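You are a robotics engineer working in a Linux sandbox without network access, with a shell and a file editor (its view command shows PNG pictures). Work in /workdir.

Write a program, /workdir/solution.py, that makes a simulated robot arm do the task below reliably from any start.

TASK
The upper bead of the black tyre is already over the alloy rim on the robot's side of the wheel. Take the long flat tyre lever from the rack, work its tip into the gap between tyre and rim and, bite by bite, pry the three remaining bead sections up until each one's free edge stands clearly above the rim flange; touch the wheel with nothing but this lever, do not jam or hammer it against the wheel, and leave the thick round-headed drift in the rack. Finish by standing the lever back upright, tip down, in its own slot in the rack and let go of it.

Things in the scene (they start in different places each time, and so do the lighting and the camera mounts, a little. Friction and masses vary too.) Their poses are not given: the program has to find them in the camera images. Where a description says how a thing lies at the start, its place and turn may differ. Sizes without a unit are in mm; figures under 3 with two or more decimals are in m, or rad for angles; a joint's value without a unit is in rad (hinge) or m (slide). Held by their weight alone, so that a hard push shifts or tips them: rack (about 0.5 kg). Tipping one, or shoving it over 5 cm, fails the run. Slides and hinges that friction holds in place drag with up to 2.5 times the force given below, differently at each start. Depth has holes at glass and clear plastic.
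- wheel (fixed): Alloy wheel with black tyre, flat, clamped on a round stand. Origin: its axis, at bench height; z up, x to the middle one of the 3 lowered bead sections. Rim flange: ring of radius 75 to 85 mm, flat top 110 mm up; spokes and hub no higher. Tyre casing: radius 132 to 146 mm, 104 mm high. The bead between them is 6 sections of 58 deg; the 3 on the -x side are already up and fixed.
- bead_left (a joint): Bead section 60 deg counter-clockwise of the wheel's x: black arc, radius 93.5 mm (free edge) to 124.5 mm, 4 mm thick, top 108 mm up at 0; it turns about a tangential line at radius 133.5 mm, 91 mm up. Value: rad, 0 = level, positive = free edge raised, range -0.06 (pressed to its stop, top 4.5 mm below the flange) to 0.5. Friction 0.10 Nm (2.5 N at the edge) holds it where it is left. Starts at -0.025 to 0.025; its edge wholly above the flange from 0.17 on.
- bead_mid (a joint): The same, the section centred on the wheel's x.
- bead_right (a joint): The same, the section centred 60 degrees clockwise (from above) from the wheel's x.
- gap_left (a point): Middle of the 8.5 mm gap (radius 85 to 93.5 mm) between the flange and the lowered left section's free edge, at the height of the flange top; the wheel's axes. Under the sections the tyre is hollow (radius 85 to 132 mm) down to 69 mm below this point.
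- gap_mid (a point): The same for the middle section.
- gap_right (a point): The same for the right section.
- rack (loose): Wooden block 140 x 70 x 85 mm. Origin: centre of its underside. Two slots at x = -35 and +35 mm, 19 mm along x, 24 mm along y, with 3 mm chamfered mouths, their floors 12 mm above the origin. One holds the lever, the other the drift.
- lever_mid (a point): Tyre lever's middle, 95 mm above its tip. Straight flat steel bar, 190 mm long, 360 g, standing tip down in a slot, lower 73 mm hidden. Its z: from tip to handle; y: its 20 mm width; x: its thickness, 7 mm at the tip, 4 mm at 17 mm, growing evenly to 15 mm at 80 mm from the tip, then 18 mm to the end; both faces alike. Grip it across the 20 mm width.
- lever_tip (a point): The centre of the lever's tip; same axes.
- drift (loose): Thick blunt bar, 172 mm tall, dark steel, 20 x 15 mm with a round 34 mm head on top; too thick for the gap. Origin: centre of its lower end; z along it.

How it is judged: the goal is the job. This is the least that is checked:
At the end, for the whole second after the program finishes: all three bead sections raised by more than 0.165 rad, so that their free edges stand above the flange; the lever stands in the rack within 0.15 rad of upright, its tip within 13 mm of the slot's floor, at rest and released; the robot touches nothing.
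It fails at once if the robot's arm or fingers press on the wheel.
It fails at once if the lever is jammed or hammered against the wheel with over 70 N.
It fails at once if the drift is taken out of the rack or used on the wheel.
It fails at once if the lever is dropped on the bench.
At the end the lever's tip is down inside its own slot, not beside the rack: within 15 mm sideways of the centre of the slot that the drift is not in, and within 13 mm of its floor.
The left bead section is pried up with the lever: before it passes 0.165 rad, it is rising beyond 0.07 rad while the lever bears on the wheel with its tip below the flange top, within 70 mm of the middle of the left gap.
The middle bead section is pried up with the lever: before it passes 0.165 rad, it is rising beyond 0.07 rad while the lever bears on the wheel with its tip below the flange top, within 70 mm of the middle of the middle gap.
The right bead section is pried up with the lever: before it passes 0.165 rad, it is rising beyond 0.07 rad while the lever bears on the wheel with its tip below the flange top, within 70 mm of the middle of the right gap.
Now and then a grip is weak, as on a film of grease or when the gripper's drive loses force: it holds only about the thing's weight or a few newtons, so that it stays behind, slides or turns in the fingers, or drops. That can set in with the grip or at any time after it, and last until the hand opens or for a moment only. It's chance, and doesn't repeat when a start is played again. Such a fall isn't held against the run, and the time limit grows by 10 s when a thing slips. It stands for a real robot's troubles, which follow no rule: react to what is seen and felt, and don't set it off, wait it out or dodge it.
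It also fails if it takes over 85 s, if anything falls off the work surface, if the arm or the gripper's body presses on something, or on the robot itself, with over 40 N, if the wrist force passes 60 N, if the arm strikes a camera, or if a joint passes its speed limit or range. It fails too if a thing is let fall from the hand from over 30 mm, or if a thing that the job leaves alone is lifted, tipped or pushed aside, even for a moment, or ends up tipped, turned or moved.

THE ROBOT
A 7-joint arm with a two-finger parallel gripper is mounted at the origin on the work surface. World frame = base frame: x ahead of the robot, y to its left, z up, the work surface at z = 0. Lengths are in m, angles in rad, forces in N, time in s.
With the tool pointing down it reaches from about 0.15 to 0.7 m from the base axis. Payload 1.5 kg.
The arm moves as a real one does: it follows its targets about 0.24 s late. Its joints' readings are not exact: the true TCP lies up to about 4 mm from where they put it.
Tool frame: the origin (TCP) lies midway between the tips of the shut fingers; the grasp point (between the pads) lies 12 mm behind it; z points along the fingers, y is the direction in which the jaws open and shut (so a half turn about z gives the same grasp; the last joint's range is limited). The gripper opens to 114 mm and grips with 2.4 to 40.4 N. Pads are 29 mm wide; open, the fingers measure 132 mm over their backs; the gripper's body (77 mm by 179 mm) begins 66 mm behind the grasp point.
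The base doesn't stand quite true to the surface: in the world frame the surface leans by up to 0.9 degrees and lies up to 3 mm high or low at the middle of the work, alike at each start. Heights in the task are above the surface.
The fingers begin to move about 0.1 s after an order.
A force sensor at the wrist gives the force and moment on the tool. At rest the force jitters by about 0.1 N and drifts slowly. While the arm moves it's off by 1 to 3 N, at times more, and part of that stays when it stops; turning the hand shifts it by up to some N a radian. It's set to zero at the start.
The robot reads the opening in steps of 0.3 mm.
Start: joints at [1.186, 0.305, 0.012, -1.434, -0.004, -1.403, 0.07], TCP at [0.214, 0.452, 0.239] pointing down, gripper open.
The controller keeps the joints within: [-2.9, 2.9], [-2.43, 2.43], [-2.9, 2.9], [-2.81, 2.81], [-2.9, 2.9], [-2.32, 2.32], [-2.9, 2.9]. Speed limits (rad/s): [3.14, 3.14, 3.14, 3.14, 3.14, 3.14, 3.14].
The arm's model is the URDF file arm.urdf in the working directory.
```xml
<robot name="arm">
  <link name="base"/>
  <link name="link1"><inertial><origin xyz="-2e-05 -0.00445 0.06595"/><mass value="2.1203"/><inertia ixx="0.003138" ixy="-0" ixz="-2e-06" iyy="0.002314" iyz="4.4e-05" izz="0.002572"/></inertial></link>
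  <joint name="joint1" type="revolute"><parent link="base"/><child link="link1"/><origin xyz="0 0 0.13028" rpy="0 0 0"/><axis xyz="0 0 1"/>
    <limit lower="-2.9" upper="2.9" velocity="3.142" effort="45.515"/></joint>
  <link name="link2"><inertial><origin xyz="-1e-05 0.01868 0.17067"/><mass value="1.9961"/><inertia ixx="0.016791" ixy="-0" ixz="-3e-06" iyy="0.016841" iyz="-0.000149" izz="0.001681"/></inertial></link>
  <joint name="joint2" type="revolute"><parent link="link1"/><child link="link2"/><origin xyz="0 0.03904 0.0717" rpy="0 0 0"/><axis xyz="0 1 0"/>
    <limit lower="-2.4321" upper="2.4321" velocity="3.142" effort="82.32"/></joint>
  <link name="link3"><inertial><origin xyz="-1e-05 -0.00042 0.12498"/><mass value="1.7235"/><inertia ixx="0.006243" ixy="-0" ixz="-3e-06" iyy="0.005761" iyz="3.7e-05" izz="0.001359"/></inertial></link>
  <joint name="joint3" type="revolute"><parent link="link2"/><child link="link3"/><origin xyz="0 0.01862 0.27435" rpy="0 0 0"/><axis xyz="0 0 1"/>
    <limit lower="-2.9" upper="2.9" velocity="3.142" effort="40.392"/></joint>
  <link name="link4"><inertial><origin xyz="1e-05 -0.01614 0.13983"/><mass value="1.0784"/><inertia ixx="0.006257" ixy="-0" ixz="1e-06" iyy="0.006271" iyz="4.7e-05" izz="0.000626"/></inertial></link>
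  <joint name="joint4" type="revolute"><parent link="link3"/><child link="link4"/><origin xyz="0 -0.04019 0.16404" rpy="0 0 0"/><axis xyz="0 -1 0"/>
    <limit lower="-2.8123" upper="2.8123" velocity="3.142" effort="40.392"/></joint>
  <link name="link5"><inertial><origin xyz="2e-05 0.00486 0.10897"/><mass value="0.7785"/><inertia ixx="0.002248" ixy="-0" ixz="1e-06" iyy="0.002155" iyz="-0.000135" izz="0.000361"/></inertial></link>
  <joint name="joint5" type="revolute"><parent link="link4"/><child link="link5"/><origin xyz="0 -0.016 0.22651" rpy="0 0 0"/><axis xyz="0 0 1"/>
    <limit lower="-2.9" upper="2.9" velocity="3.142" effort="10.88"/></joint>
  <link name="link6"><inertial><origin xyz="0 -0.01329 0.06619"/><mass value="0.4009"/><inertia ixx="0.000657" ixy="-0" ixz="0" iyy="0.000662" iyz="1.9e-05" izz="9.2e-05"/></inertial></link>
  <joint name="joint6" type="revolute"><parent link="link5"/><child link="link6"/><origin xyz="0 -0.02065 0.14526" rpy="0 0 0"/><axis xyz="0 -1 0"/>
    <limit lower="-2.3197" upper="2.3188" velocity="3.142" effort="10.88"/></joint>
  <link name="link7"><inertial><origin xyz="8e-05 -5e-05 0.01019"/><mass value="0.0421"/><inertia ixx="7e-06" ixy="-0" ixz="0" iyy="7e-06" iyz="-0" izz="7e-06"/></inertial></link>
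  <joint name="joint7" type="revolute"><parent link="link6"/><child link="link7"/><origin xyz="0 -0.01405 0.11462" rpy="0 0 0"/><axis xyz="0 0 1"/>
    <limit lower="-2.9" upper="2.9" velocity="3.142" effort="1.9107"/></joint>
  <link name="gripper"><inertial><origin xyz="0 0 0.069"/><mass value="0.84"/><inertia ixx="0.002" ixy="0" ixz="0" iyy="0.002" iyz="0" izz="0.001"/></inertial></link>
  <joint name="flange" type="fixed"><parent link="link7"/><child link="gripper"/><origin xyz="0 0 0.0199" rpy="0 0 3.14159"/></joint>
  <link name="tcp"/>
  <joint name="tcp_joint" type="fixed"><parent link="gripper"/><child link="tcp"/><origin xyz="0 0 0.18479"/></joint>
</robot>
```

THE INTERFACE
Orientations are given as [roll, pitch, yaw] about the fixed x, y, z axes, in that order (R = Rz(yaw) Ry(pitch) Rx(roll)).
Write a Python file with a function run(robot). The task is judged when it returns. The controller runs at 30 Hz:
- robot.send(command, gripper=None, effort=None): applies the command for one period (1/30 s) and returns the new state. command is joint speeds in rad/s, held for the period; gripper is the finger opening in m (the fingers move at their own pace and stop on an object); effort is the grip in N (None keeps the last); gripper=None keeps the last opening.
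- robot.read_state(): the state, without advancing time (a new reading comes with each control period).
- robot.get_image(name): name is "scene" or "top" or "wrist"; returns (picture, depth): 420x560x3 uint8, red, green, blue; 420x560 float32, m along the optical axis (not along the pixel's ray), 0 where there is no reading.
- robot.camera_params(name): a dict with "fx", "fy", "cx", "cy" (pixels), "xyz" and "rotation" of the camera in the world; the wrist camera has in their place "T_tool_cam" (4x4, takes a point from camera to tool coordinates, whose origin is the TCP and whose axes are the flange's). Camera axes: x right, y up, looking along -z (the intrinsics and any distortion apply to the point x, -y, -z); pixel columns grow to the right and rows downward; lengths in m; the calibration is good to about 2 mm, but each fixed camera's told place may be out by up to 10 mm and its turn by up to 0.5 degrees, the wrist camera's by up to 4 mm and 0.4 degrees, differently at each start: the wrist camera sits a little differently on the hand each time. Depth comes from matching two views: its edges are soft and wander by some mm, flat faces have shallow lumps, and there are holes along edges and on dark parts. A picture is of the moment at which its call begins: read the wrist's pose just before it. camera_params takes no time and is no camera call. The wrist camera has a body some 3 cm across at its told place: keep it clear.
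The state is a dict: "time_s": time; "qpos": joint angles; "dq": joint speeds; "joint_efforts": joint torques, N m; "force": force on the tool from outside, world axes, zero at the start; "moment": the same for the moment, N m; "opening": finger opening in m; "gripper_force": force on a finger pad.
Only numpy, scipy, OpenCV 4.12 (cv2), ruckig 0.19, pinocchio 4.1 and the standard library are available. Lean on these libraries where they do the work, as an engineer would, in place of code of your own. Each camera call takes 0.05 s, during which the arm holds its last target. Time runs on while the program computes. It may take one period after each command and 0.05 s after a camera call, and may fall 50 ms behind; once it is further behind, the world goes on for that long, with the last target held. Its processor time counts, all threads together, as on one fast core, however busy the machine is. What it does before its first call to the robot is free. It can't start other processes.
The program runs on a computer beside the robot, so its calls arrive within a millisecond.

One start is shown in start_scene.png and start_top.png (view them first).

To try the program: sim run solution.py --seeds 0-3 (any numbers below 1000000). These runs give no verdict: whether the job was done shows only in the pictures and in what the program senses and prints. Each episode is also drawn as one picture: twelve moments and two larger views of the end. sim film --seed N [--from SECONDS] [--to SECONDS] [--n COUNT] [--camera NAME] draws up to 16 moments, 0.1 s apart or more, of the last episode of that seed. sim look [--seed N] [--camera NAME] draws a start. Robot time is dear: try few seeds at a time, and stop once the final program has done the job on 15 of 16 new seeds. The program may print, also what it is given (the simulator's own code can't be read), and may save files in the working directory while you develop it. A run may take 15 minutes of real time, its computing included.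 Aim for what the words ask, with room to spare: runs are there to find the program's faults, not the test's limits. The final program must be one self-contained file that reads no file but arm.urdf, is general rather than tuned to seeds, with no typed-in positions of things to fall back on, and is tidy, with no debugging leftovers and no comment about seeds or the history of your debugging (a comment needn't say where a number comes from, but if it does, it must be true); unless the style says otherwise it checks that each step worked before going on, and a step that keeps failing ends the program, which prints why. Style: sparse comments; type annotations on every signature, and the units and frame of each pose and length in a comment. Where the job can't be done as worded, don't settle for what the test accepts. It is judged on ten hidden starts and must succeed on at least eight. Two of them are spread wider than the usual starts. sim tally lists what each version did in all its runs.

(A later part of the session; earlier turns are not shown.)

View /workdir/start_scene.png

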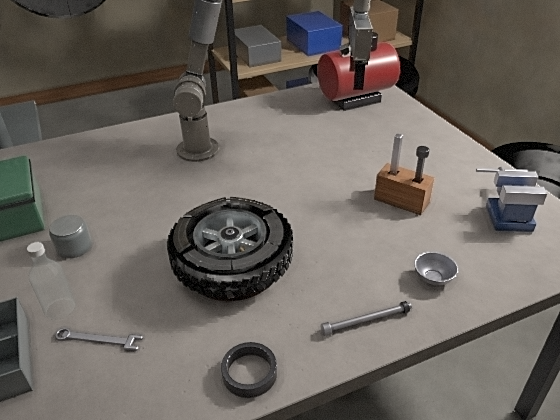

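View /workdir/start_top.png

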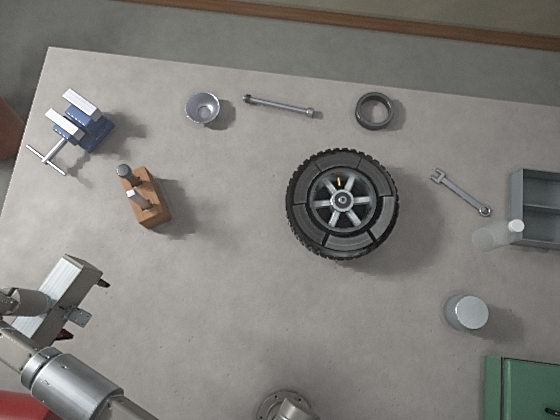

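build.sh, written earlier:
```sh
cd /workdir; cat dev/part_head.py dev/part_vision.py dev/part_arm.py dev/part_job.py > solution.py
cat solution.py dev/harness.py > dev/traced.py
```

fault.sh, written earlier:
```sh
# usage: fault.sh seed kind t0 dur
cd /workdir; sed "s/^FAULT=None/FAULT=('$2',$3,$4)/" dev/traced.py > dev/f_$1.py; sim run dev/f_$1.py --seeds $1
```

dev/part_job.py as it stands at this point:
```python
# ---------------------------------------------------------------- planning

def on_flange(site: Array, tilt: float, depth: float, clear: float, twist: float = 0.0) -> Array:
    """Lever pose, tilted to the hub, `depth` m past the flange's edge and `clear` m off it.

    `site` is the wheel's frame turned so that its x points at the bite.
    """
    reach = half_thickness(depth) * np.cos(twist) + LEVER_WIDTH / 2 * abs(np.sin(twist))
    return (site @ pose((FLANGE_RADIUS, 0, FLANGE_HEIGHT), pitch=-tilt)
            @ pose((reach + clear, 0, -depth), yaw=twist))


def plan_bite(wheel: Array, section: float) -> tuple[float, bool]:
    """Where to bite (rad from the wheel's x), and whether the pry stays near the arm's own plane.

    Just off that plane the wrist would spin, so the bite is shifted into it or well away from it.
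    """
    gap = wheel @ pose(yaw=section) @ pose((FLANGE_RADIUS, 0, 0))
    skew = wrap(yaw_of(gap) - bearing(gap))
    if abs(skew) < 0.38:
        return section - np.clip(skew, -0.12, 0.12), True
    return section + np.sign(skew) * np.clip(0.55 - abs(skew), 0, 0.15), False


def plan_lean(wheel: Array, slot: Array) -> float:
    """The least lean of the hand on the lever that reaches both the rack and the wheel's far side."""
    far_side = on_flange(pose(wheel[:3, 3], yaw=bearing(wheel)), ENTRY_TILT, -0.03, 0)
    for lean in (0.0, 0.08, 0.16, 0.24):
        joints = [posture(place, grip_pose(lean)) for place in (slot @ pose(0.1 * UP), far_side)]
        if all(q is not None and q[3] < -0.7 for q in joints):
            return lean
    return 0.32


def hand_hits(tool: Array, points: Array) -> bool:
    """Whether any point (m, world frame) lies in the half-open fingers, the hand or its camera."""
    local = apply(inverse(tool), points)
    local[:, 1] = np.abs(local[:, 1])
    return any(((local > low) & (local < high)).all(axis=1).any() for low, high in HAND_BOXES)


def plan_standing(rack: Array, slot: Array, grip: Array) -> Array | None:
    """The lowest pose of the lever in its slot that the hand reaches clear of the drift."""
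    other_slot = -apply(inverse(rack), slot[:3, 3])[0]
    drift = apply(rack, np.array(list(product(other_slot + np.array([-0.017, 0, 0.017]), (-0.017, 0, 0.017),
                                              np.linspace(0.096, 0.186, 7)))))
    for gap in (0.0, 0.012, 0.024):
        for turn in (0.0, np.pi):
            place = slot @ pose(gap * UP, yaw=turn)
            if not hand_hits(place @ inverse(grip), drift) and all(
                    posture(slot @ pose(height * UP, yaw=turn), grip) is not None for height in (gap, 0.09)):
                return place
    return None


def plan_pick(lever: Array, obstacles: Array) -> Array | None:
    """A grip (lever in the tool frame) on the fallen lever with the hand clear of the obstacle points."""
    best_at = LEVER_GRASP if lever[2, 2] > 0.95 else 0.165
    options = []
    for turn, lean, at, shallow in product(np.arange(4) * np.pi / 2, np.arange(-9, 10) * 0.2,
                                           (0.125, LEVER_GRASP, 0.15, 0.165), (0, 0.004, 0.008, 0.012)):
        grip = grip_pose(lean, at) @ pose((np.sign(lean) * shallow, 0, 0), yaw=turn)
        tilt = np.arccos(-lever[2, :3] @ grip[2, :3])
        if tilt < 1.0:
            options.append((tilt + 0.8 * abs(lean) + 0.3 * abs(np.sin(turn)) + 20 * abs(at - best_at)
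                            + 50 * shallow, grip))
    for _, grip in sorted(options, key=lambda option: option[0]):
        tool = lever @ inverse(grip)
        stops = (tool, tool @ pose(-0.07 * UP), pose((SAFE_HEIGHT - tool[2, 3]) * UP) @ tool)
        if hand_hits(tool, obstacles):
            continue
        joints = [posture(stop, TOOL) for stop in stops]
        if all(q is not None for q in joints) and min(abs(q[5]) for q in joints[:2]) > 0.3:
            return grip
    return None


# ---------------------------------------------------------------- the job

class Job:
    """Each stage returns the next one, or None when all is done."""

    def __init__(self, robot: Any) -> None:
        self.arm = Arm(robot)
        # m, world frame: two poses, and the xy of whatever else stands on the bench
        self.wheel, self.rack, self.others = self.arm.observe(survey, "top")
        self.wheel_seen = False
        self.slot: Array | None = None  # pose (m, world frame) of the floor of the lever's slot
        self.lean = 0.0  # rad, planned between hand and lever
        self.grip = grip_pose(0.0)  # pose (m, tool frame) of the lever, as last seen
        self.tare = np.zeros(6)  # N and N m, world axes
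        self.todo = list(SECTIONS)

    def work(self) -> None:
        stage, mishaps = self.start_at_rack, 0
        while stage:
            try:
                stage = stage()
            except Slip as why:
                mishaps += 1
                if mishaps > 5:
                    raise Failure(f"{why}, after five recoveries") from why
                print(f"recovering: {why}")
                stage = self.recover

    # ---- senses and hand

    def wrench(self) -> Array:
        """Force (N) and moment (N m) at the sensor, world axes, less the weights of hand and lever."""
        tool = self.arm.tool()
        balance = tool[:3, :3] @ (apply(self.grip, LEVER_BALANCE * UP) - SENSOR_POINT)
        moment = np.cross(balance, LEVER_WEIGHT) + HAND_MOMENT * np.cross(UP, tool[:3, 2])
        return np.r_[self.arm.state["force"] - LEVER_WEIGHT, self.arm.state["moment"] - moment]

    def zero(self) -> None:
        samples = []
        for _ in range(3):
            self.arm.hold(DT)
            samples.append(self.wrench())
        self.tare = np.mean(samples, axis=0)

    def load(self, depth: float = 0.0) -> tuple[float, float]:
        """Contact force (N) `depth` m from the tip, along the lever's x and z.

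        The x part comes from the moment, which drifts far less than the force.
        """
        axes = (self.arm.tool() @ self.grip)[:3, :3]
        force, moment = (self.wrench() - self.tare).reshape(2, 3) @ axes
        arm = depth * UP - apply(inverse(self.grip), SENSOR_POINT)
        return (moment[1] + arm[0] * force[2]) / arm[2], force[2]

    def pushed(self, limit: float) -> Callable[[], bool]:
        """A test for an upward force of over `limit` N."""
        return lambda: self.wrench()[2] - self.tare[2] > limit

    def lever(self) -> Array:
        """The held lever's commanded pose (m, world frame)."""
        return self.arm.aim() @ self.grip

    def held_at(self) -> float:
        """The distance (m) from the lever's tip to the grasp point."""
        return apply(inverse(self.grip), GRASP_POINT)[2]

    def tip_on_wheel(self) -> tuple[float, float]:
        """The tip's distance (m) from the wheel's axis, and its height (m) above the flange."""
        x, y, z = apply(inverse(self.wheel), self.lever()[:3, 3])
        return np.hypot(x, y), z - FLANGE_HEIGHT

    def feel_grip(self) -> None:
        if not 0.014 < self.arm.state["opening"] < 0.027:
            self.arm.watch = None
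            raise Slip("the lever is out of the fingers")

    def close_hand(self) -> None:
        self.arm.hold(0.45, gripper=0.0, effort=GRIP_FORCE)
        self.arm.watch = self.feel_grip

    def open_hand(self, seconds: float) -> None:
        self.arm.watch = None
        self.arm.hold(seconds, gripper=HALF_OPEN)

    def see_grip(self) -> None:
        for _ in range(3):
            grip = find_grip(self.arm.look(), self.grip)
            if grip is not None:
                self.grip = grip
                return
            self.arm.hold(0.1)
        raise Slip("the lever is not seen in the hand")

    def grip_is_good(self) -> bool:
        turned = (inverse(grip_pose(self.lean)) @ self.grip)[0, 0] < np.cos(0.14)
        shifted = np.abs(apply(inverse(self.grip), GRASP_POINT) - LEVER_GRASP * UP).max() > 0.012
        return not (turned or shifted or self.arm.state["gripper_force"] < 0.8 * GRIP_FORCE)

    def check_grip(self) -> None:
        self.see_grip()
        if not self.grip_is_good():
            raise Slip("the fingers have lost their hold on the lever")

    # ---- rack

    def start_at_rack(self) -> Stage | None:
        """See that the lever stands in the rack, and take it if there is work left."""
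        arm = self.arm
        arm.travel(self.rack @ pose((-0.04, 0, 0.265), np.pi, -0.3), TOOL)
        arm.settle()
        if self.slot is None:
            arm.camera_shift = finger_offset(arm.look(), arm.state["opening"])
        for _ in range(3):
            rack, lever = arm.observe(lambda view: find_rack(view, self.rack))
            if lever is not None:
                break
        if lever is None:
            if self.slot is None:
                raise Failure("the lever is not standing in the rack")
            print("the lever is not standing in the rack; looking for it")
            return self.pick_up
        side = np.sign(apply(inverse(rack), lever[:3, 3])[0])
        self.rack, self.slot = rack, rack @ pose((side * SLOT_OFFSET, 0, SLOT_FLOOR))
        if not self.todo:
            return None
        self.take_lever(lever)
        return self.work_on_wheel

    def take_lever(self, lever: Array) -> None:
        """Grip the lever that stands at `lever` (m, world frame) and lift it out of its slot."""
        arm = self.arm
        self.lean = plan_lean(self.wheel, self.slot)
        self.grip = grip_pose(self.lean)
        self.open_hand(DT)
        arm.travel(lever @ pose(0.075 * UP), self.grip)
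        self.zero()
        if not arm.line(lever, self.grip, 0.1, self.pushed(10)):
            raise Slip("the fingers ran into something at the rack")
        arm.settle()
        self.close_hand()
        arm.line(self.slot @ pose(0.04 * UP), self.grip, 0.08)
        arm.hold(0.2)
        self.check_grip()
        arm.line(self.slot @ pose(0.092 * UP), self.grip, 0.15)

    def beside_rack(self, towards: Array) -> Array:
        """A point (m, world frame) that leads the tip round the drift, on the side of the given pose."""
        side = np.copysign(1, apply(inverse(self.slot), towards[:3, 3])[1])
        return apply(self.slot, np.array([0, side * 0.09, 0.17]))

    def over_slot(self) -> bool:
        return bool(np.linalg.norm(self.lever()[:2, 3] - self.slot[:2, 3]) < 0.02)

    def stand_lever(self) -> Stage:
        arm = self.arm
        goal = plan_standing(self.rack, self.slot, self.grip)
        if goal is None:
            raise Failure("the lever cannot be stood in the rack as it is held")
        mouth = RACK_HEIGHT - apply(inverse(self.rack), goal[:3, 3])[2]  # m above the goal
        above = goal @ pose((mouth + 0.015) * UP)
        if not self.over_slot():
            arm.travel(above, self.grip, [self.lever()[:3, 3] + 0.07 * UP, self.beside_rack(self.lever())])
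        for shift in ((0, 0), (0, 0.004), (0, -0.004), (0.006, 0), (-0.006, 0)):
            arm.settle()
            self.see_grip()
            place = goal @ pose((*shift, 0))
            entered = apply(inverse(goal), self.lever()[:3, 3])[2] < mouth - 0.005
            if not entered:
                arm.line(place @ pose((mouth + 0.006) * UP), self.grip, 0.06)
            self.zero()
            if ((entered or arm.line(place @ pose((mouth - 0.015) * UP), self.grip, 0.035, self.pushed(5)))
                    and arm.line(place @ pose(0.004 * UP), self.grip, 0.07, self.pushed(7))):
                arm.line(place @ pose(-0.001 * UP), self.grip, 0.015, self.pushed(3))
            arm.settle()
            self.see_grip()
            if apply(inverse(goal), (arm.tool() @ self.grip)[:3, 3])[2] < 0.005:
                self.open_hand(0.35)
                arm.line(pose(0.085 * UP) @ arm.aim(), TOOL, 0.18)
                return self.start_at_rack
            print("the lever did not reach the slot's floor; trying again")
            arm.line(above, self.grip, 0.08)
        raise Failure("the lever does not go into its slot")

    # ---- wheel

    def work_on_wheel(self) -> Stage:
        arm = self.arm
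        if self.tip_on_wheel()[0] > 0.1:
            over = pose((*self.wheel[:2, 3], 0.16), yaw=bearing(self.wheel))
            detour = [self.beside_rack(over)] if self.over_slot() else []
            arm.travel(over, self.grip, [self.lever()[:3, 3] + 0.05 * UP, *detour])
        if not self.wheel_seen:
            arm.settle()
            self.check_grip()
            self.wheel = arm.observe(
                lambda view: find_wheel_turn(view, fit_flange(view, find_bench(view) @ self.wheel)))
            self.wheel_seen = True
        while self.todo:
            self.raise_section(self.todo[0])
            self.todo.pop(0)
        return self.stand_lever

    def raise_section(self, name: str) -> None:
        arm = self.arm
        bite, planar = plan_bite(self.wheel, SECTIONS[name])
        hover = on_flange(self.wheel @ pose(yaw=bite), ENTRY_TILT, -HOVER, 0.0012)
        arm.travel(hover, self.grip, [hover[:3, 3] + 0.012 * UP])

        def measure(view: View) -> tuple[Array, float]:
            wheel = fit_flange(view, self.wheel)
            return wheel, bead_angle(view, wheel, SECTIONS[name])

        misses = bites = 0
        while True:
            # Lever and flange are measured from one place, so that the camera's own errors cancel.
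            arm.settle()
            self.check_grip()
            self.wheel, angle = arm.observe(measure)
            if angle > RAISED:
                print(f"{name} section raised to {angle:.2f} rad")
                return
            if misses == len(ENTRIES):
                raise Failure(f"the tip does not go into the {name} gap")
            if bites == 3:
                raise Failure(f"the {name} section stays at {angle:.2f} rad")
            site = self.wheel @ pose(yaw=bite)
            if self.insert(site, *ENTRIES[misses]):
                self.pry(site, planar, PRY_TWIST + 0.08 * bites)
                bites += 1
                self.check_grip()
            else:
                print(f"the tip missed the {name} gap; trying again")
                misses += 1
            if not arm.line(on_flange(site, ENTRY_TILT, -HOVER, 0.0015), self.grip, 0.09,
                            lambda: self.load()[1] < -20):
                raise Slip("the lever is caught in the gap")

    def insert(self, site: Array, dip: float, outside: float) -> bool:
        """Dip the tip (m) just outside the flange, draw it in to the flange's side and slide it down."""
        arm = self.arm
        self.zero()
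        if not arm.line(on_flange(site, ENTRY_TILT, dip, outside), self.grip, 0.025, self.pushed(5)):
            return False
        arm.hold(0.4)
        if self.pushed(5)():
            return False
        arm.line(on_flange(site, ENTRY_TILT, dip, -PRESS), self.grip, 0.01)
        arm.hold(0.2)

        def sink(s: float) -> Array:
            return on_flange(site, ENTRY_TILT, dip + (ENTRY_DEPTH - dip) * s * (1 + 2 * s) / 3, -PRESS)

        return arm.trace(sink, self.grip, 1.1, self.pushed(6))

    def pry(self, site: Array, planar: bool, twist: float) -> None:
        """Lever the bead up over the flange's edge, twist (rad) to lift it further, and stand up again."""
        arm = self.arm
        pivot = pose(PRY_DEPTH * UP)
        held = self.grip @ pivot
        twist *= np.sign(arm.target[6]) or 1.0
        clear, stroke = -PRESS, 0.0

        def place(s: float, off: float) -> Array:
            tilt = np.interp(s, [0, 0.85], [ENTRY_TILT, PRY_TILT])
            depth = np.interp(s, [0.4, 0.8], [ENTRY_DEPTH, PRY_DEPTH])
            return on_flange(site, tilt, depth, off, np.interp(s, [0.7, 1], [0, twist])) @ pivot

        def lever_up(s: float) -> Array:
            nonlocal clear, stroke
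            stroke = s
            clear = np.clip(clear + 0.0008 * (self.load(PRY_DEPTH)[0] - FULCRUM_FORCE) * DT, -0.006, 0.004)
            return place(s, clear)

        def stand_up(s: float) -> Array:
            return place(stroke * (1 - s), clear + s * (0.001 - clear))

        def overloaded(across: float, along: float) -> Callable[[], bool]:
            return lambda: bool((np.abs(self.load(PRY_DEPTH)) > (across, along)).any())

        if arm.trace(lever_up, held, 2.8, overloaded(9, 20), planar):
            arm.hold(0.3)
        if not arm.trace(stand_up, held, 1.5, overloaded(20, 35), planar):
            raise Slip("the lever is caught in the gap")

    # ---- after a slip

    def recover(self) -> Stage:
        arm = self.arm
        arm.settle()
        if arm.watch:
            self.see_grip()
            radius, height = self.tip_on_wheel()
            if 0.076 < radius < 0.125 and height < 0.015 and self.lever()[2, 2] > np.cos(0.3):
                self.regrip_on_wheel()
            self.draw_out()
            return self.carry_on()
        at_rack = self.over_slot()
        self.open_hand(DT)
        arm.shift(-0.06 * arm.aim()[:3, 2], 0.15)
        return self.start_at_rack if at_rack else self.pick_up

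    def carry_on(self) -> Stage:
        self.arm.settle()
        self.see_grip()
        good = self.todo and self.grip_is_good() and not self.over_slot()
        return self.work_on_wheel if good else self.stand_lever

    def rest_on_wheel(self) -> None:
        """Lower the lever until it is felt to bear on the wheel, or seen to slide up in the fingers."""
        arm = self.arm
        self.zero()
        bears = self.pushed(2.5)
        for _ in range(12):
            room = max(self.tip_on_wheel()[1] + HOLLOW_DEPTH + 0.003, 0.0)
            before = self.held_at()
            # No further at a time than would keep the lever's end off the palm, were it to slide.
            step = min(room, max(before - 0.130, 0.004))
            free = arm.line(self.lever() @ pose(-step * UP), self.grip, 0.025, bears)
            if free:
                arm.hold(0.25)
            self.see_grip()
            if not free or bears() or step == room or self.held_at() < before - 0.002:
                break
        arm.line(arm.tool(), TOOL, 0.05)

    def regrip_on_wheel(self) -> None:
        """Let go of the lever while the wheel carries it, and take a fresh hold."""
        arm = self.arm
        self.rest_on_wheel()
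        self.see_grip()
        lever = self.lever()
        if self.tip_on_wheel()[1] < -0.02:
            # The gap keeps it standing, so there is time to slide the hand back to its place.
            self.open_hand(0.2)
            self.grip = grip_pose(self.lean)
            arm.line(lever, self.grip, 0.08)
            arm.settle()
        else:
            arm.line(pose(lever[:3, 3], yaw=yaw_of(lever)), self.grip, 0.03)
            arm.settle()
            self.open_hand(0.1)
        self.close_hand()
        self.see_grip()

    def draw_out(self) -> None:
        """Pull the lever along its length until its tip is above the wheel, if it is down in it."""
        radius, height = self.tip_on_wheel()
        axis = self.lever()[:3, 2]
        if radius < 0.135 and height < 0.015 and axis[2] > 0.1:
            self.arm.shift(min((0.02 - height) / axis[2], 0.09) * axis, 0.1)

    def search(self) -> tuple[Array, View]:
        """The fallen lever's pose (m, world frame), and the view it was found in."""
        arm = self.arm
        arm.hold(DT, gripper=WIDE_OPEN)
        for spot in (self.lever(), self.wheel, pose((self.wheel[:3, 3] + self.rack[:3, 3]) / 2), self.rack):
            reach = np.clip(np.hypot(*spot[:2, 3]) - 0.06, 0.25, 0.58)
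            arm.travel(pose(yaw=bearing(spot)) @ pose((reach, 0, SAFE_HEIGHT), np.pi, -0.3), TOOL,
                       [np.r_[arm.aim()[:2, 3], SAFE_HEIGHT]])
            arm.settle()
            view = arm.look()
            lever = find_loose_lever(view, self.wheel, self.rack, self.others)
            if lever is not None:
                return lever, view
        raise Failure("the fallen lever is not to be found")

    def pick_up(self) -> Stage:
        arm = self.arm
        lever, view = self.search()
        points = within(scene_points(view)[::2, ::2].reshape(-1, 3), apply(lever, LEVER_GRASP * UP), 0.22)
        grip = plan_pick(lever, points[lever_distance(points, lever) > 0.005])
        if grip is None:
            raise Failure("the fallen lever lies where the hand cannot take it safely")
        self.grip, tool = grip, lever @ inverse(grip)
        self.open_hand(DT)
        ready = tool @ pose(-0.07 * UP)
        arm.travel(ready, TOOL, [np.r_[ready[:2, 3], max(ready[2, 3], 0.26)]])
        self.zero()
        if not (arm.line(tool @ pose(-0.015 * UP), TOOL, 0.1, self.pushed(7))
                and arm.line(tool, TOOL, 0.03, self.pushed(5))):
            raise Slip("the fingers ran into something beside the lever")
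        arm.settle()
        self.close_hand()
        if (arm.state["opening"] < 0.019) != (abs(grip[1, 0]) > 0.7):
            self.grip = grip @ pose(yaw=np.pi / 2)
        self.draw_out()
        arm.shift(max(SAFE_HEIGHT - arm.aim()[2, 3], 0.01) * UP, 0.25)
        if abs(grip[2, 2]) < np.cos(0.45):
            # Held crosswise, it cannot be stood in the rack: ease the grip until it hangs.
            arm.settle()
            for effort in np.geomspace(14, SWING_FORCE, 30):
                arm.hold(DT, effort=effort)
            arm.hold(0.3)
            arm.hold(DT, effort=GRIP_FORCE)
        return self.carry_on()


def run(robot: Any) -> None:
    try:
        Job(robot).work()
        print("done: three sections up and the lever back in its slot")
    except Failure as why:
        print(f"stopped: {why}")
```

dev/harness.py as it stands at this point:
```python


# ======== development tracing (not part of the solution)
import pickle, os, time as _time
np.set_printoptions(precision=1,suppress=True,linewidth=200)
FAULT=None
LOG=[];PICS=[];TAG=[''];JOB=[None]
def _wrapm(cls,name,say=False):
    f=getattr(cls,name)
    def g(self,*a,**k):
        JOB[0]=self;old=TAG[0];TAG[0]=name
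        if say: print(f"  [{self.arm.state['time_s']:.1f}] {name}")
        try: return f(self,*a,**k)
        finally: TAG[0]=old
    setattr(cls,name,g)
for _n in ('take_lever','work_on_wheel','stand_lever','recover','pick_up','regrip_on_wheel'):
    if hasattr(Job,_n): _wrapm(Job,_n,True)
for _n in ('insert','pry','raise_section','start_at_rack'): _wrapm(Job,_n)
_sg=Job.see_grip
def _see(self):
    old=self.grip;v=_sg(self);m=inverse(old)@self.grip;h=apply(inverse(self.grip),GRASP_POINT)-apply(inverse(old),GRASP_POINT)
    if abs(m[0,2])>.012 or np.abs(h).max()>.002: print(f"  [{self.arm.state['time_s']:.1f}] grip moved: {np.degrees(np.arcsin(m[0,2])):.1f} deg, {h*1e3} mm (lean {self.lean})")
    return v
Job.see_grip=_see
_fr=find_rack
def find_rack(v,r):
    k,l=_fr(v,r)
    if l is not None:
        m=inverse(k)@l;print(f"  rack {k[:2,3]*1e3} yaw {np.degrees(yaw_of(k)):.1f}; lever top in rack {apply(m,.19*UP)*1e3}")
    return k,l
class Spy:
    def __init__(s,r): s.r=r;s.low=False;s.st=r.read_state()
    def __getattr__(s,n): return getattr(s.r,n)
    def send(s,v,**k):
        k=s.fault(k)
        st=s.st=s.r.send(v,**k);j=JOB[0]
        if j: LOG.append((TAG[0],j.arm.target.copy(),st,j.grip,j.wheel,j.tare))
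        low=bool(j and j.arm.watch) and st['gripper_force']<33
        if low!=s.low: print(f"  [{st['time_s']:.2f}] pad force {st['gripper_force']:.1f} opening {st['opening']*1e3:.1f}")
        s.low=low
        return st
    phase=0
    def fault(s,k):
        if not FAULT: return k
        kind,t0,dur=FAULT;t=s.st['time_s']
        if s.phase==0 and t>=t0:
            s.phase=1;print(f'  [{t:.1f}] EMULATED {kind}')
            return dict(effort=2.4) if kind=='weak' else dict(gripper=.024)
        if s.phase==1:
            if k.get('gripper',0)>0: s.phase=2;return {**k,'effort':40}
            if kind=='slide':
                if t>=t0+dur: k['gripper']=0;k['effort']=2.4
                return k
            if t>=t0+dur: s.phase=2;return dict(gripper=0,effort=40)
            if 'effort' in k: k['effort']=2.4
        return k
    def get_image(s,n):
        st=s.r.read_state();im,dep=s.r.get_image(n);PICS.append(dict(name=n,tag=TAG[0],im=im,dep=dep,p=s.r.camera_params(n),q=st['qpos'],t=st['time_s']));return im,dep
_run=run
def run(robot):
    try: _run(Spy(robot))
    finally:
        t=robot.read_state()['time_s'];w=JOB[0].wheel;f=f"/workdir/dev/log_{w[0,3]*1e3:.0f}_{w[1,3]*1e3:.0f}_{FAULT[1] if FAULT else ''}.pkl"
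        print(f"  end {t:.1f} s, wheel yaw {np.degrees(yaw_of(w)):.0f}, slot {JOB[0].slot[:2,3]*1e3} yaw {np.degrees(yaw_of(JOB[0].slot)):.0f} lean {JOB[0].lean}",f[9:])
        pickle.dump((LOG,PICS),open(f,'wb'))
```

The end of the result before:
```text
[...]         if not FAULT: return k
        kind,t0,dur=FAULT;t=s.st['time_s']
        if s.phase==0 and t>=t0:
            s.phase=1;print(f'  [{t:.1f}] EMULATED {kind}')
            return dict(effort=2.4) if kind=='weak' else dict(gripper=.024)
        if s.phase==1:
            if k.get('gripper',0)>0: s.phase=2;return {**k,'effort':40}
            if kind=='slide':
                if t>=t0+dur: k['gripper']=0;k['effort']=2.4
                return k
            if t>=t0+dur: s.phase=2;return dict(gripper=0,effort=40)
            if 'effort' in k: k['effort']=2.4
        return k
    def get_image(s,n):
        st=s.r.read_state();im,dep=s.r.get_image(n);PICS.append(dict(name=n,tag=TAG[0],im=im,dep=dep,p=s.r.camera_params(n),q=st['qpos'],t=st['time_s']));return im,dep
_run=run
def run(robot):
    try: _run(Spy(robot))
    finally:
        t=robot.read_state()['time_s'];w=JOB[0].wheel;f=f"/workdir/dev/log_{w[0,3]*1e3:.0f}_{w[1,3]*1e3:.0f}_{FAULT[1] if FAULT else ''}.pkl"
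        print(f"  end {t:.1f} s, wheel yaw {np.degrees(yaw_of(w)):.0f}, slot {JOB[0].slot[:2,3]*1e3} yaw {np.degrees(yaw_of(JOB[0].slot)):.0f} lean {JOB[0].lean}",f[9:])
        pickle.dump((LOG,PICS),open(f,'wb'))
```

```bash
cd /workdir && python3 - <<'EOF'
p='dev/part_job.py';s=open(p).read()
a=s.index("    def regrip_on_wheel");b=s.index("    def draw_out")
s=s[:a]+'''    def regrip_on_wheel(self) -> None:
        """Let go of the lever while the wheel carries it, and take a fresh hold."""
        arm = self.arm
        depth = max(-self.tip_on_wheel()[1], 0.0)
        pivot = pose(depth * UP)
        lever = self.lever() @ pivot
        # Leaning outward in the gap, it is kept standing by the bead; leaning inward, it falls on the hub.
        upright = pose(lever[:3, 3], pitch=0.03 if depth > 0.02 else 0.0, yaw=yaw_of(lever))
        arm.line(upright, self.grip @ pivot, 0.03)
        arm.settle()
        self.see_grip()
        self.rest_on_wheel()
        self.see_grip()
        lever = self.lever()
        self.open_hand(0.1)
        if self.tip_on_wheel()[1] < -0.02 and lever[2, 0] < 0.02:
            arm.hold(0.1)
            self.grip = grip_pose(self.lean)
            arm.line(lever, self.grip, 0.08)
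            arm.settle()
        self.close_hand()
        self.see_grip()

'''+s[b:]
open(p,'w').write(s)
EOF
sh dev/build.sh; sh dev/fault.sh 9 weak 15.5 99 | grep -v -e drawn -e printed
```

```text
seed 9: ran (79.28 s, 0.09 s of it while the program computed)
  peaks (forces smoothed over 0.04 s; joint_speed as a share of its limit): {'wrist_N': 5.55, 'joint_speed': 0.42}
      rack [575.9 279.4] yaw -15.4; lever top in rack [ 40.8  -0.  201.1]
      [1.9] take_lever
      [5.05] pad force 23.5 opening 19.8
      [6.0] grip moved: 1.3 deg, [-3.6 -0.  38.4] mm (lean 0.0)
    recovering: the fingers have lost their hold on the lever
      [6.0] recover
      [6.7] stand_lever
      [8.73] pad force 13.3 opening 19.8
      rack [575.7 279.9] yaw -16.5; lever top in rack [ 41.8   0.5 201.2]
      [11.4] take_lever
      [15.6] EMULATED weak
      [15.60] pad force 2.4 opening 20.1
      [16.2] work_on_wheel
      [17.9] grip moved: 1.0 deg, [-0.1  0.   2.2] mm (lean 0.0)
    recovering: the fingers have lost their hold on the lever
      [17.9] recover
      [18.6] stand_lever
      [20.9] grip moved: -0.1 deg, [-0.1  0.   2.6] mm (lean 0.0)
      [24.65] pad force 40.0 opening 19.8
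      rack [575.3 279.8] yaw -15.6; lever top in rack [ 41.8  -1.1 201.1]
      [27.2] take_lever
      [32.0] work_on_wheel
      [44.3] grip moved: 0.0 deg, [ 3.  -0.   1.9] mm (lean 0.0)
      [45.5] grip moved: -1.0 deg, [-0.1  0.   1.1] mm (lean 0.0)
    left section raised to 0.28 rad
      [56.0] grip moved: -1.9 deg, [ 3.9  0.  -1.3] mm (lean 0.0)
    middle section raised to 0.28 rad
    right section raised to 0.27 rad
      [69.0] stand_lever
      rack [575.5 279.8] yaw -16.4; lever top in rack [ 42.7  -0.2 201.1]
    done: three sections up and the lever back in its slot
      end 77.9 s, wheel yaw -0, slot [609.  270.1] yaw -16 lean 0.0 dev/log_508_16_15.5.pkl
1 run
```

```bash
cd /workdir && sh dev/fault.sh 9 weak 15.5 99 | grep -v -e drawn -e printed
```

```text
seed 9: stopped at 96.54 s: the program stopped with an error, or used up its computing time (96.54 s, 0.07 s of it while the program computed)
  peaks (forces smoothed over 0.04 s; joint_speed as a share of its limit): {'wrist_N': 7.66, 'joint_speed': 0.43}
    Traceback (most recent call last):
      File "/workdir/dev/f_9.py", line 1131, in run
        pickle.dump((LOG,PICS),open(f,'wb'))
        ~~~~~~~~~~~^^^^^^^^^^^^^^^^^^^^^^^^^
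    OSError: [Errno 27] File too large
      rack [575.9 279.4] yaw -15.4; lever top in rack [ 40.8  -0.  201.1]
      [1.9] take_lever
      [6.7] work_on_wheel
      [15.5] EMULATED weak
      [15.53] pad force 2.4 opening 20.1
      [19.0] grip moved: -0.8 deg, [ 7.8  0.  -3.4] mm (lean 0.0)
    recovering: the fingers have lost their hold on the lever
      [19.0] recover
      [19.5] grip moved: -3.4 deg, [ 0.1 -0.   3. ] mm (lean 0.0)
      [19.5] regrip_on_wheel
      [20.7] grip moved: -1.2 deg, [-0.2 -0.   1.7] mm (lean 0.0)
      [21.8] grip moved: 1.6 deg, [-0.1  0.   0.8] mm (lean 0.0)
      [23.92] pad force 40.0 opening 19.8
      [25.57] pad force 0.0 opening 0.5
    recovering: the lever is out of the fingers
      [25.6] recover
      [25.60] pad force 0.0 opening 0.5
      [26.9] pick_up
      [36.09] pad force 14.0 opening 19.8
      [37.39] pad force 40.0 opening 19.8
      [37.7] grip moved: -37.7 deg, [-4.5 -0.  12.6] mm (lean 0.0)
      [37.7] stand_lever
      rack [575.8 279. ] yaw -14.8; lever top in rack [ 26.6  -0.1 201.2]
      [46.5] take_lever
      [51.3] work_on_wheel
    left section raised to 0.27 rad
    middle section raised to 0.28 rad
    right section raised to 0.27 rad
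      [87.8] stand_lever
      rack [575.3 279. ] yaw -15.1; lever top in rack [ 40.8   0.1 201.2]
    done: three sections up and the lever back in its slot
      end 96.5 s, wheel yaw -0, slot [609. 270.] yaw -15 lean 0.0 dev/log_507_17_15.5.pkl
1 run
```

```bash
cd /workdir && sim film --seed 9 --from 18.5 --to 26 --n 16; ls -la dev/*.pkl | wc -l; du -sh dev
```

```text
picture: /workdir/pics/part_6_9.png
39
996M	dev
```

View /workdir/pics/part_6_9.png

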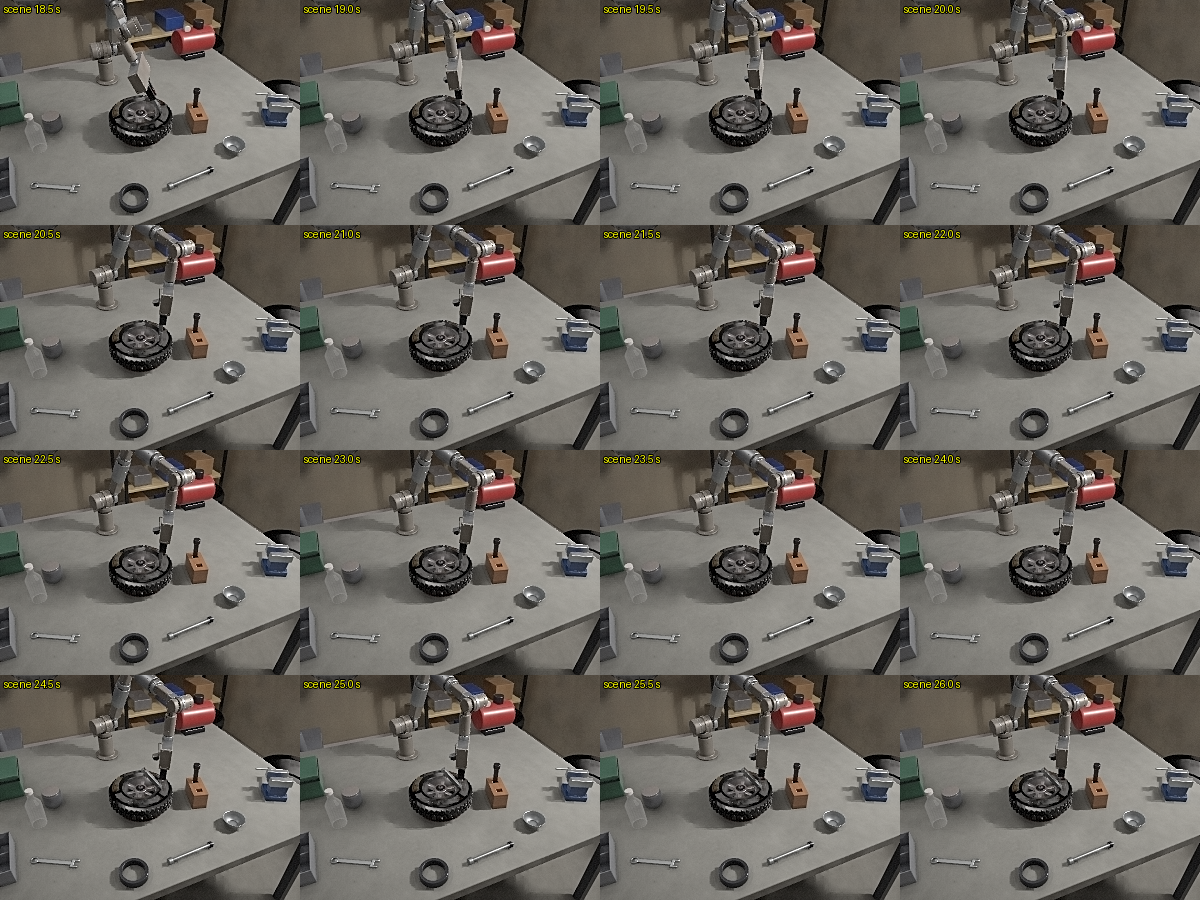

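```bash
cd /workdir && rm -f dev/log_*.pkl && python3 - <<'EOF'
p='dev/part_job.py';s=open(p).read()
a=s.index("    def regrip_on_wheel");b=s.index("    def draw_out")
s=s[:a]+'''    def regrip_on_wheel(self) -> None:
        """Let go of the lever while the wheel carries it, and take a fresh hold."""
        arm = self.arm
        depth = max(-self.tip_on_wheel()[1], 0.0)
        pivot = pose(depth * UP)
        lever = self.lever() @ pivot
        # In the gap it leans outward, against the bead; leaning inward it would fall on the hub.
        upright = pose(lever[:3, 3], pitch=0.07 if depth > 0.02 else 0.0, yaw=yaw_of(lever))
        arm.line(upright, self.grip @ pivot, 0.03)
        arm.settle()
        self.see_grip()
        self.rest_on_wheel()
        lever = self.lever()
        self.open_hand(0.1)
        if -0.05 < self.tip_on_wheel()[1] < -0.02:
            # Wedged in a narrow gap it stays up, so there is time to slide the hand back to its place.
            arm.hold(0.1)
            self.grip = grip_pose(self.lean)
            arm.line(lever, self.grip, 0.08)
            arm.settle()
        self.close_hand()
        self.see_grip()

'''+s[b:]
open(p,'w').write(s)
p='dev/harness.py';s=open(p).read()
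s=s.replace("im=im,dep=dep,p=","dep=dep.astype(np.float16),p=")
s=s.replace("_fr=find_rack","""_oh=Job.open_hand
def _open(self,t):
    if TAG[0]=='regrip_on_wheel': print(f"  [{self.arm.state['time_s']:.1f}] opening: tip {np.array(self.tip_on_wheel())*1e3}, outward {-np.degrees(self.lever()[2,0]):.1f} deg, held {self.held_at()*1e3:.0f}")
    _oh(self,t)
Job.open_hand=_open
_fr=find_rack""")
open(p,'w').write(s)
EOF
sh dev/build.sh; sh dev/fault.sh 9 weak 15.5 99 | grep -v -e drawn -e printed
```

```bash
cd /workdir && sh dev/fault.sh 13 slide 13.6 0.1 | grep -v -e drawn -e printed
```

```text
seed 9: ran (78.9 s, 0.08 s of it while the program computed)
  peaks (forces smoothed over 0.04 s; joint_speed as a share of its limit): {'wrist_N': 8.34, 'joint_speed': 0.42}
      rack [575.9 279.4] yaw -15.4; lever top in rack [ 40.8  -0.  201.1]
      [1.9] take_lever
      [5.05] pad force 22.6 opening 19.8
      [6.0] grip moved: 1.4 deg, [-4.  -0.  38.5] mm (lean 0.0)
    recovering: the fingers have lost their hold on the lever
      [6.0] recover
      [6.7] stand_lever
      [8.73] pad force 11.6 opening 19.8
      rack [575.6 280. ] yaw -16.5; lever top in rack [ 41.8  -0.1 201.1]
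      [11.4] take_lever
      [15.6] EMULATED weak
      [15.60] pad force 2.4 opening 20.1
      [16.2] work_on_wheel
      [17.9] grip moved: 1.0 deg, [-0.1  0.   2.1] mm (lean 0.0)
    recovering: the fingers have lost their hold on the lever
      [17.9] recover
      [18.6] stand_lever
      [20.7] grip moved: -0.0 deg, [0.  0.  2.6] mm (lean 0.0)
      [24.52] pad force 40.0 opening 19.8
      rack [575.3 279.4] yaw -15.9; lever top in rack [ 41.6  -0.1 201.1]
      [27.1] take_lever
      [31.9] work_on_wheel
    left section raised to 0.27 rad
    middle section raised to 0.28 rad
    right section raised to 0.27 rad
      [68.8] stand_lever
      rack [575.3 279.1] yaw -15.2; lever top in rack [ 42.2  -0.7 201. ]
    done: three sections up and the lever back in its slot
      end 77.5 s, wheel yaw -0, slot [609.  269.9] yaw -15 lean 0.0 dev/log_507_17_15.5.pkl
1 run
```

```text
seed 13: ran (83.43 s, 0.07 s of it while the program computed)
  peaks (forces smoothed over 0.04 s; joint_speed as a share of its limit): {'wrist_N': 6.25, 'joint_speed': 0.43}
      rack [460.5 364.9] yaw -38.1; lever top in rack [-27.4   0.1 200.6]
      [2.2] take_lever
      [7.0] work_on_wheel
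      [13.6] EMULATED slide
      [13.73] pad force 0.0 opening 21.2
    the tip missed the left gap; trying again
      [14.8] grip moved: -3.3 deg, [10.3  0.  51.7] mm (lean 0.0)
    recovering: the fingers have lost their hold on the lever
      [14.8] recover
      [15.2] regrip_on_wheel
      [16.3] grip moved: -2.0 deg, [ 0.8 -0.   0.8] mm (lean 0.0)
      [16.9] grip moved: 0.3 deg, [ 2.2 -0.  -0. ] mm (lean 0.0)
      [17.5] opening: tip [ 87.  -45.1], outward 2.2 deg, held 190
      [17.53] pad force 39.6 opening 19.0
      [19.5] grip moved: -9.1 deg, [15.3  0.   2.7] mm (lean 0.0)
      [21.0] stand_lever
      [24.2] grip moved: -0.2 deg, [-0.1  0.  -2.5] mm (lean 0.0)
      [27.9] grip moved: 0.1 deg, [ 0.  -0.   2.9] mm (lean 0.0)
      rack [459.7 364.4] yaw -37.4; lever top in rack [-40.7   1.9 200.7]
      [30.7] take_lever
      [35.5] work_on_wheel
      [47.9] grip moved: 2.6 deg, [ 1.2 -0.   0.8] mm (lean 0.0)
    left section raised to 0.29 rad
    middle section raised to 0.30 rad
      [71.5] grip moved: -2.2 deg, [0.3 0.  0.1] mm (lean 0.0)
    right section raised to 0.27 rad
      [72.7] stand_lever
      rack [459.6 363.9] yaw -37.6; lever top in rack [-27.5   0.1 200.8]
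    done: three sections up and the lever back in its slot
      end 82.1 s, wheel yaw 13, slot [431.9 385.4] yaw -38 lean 0.0 dev/log_578_-22_13.6.pkl
1 run
```

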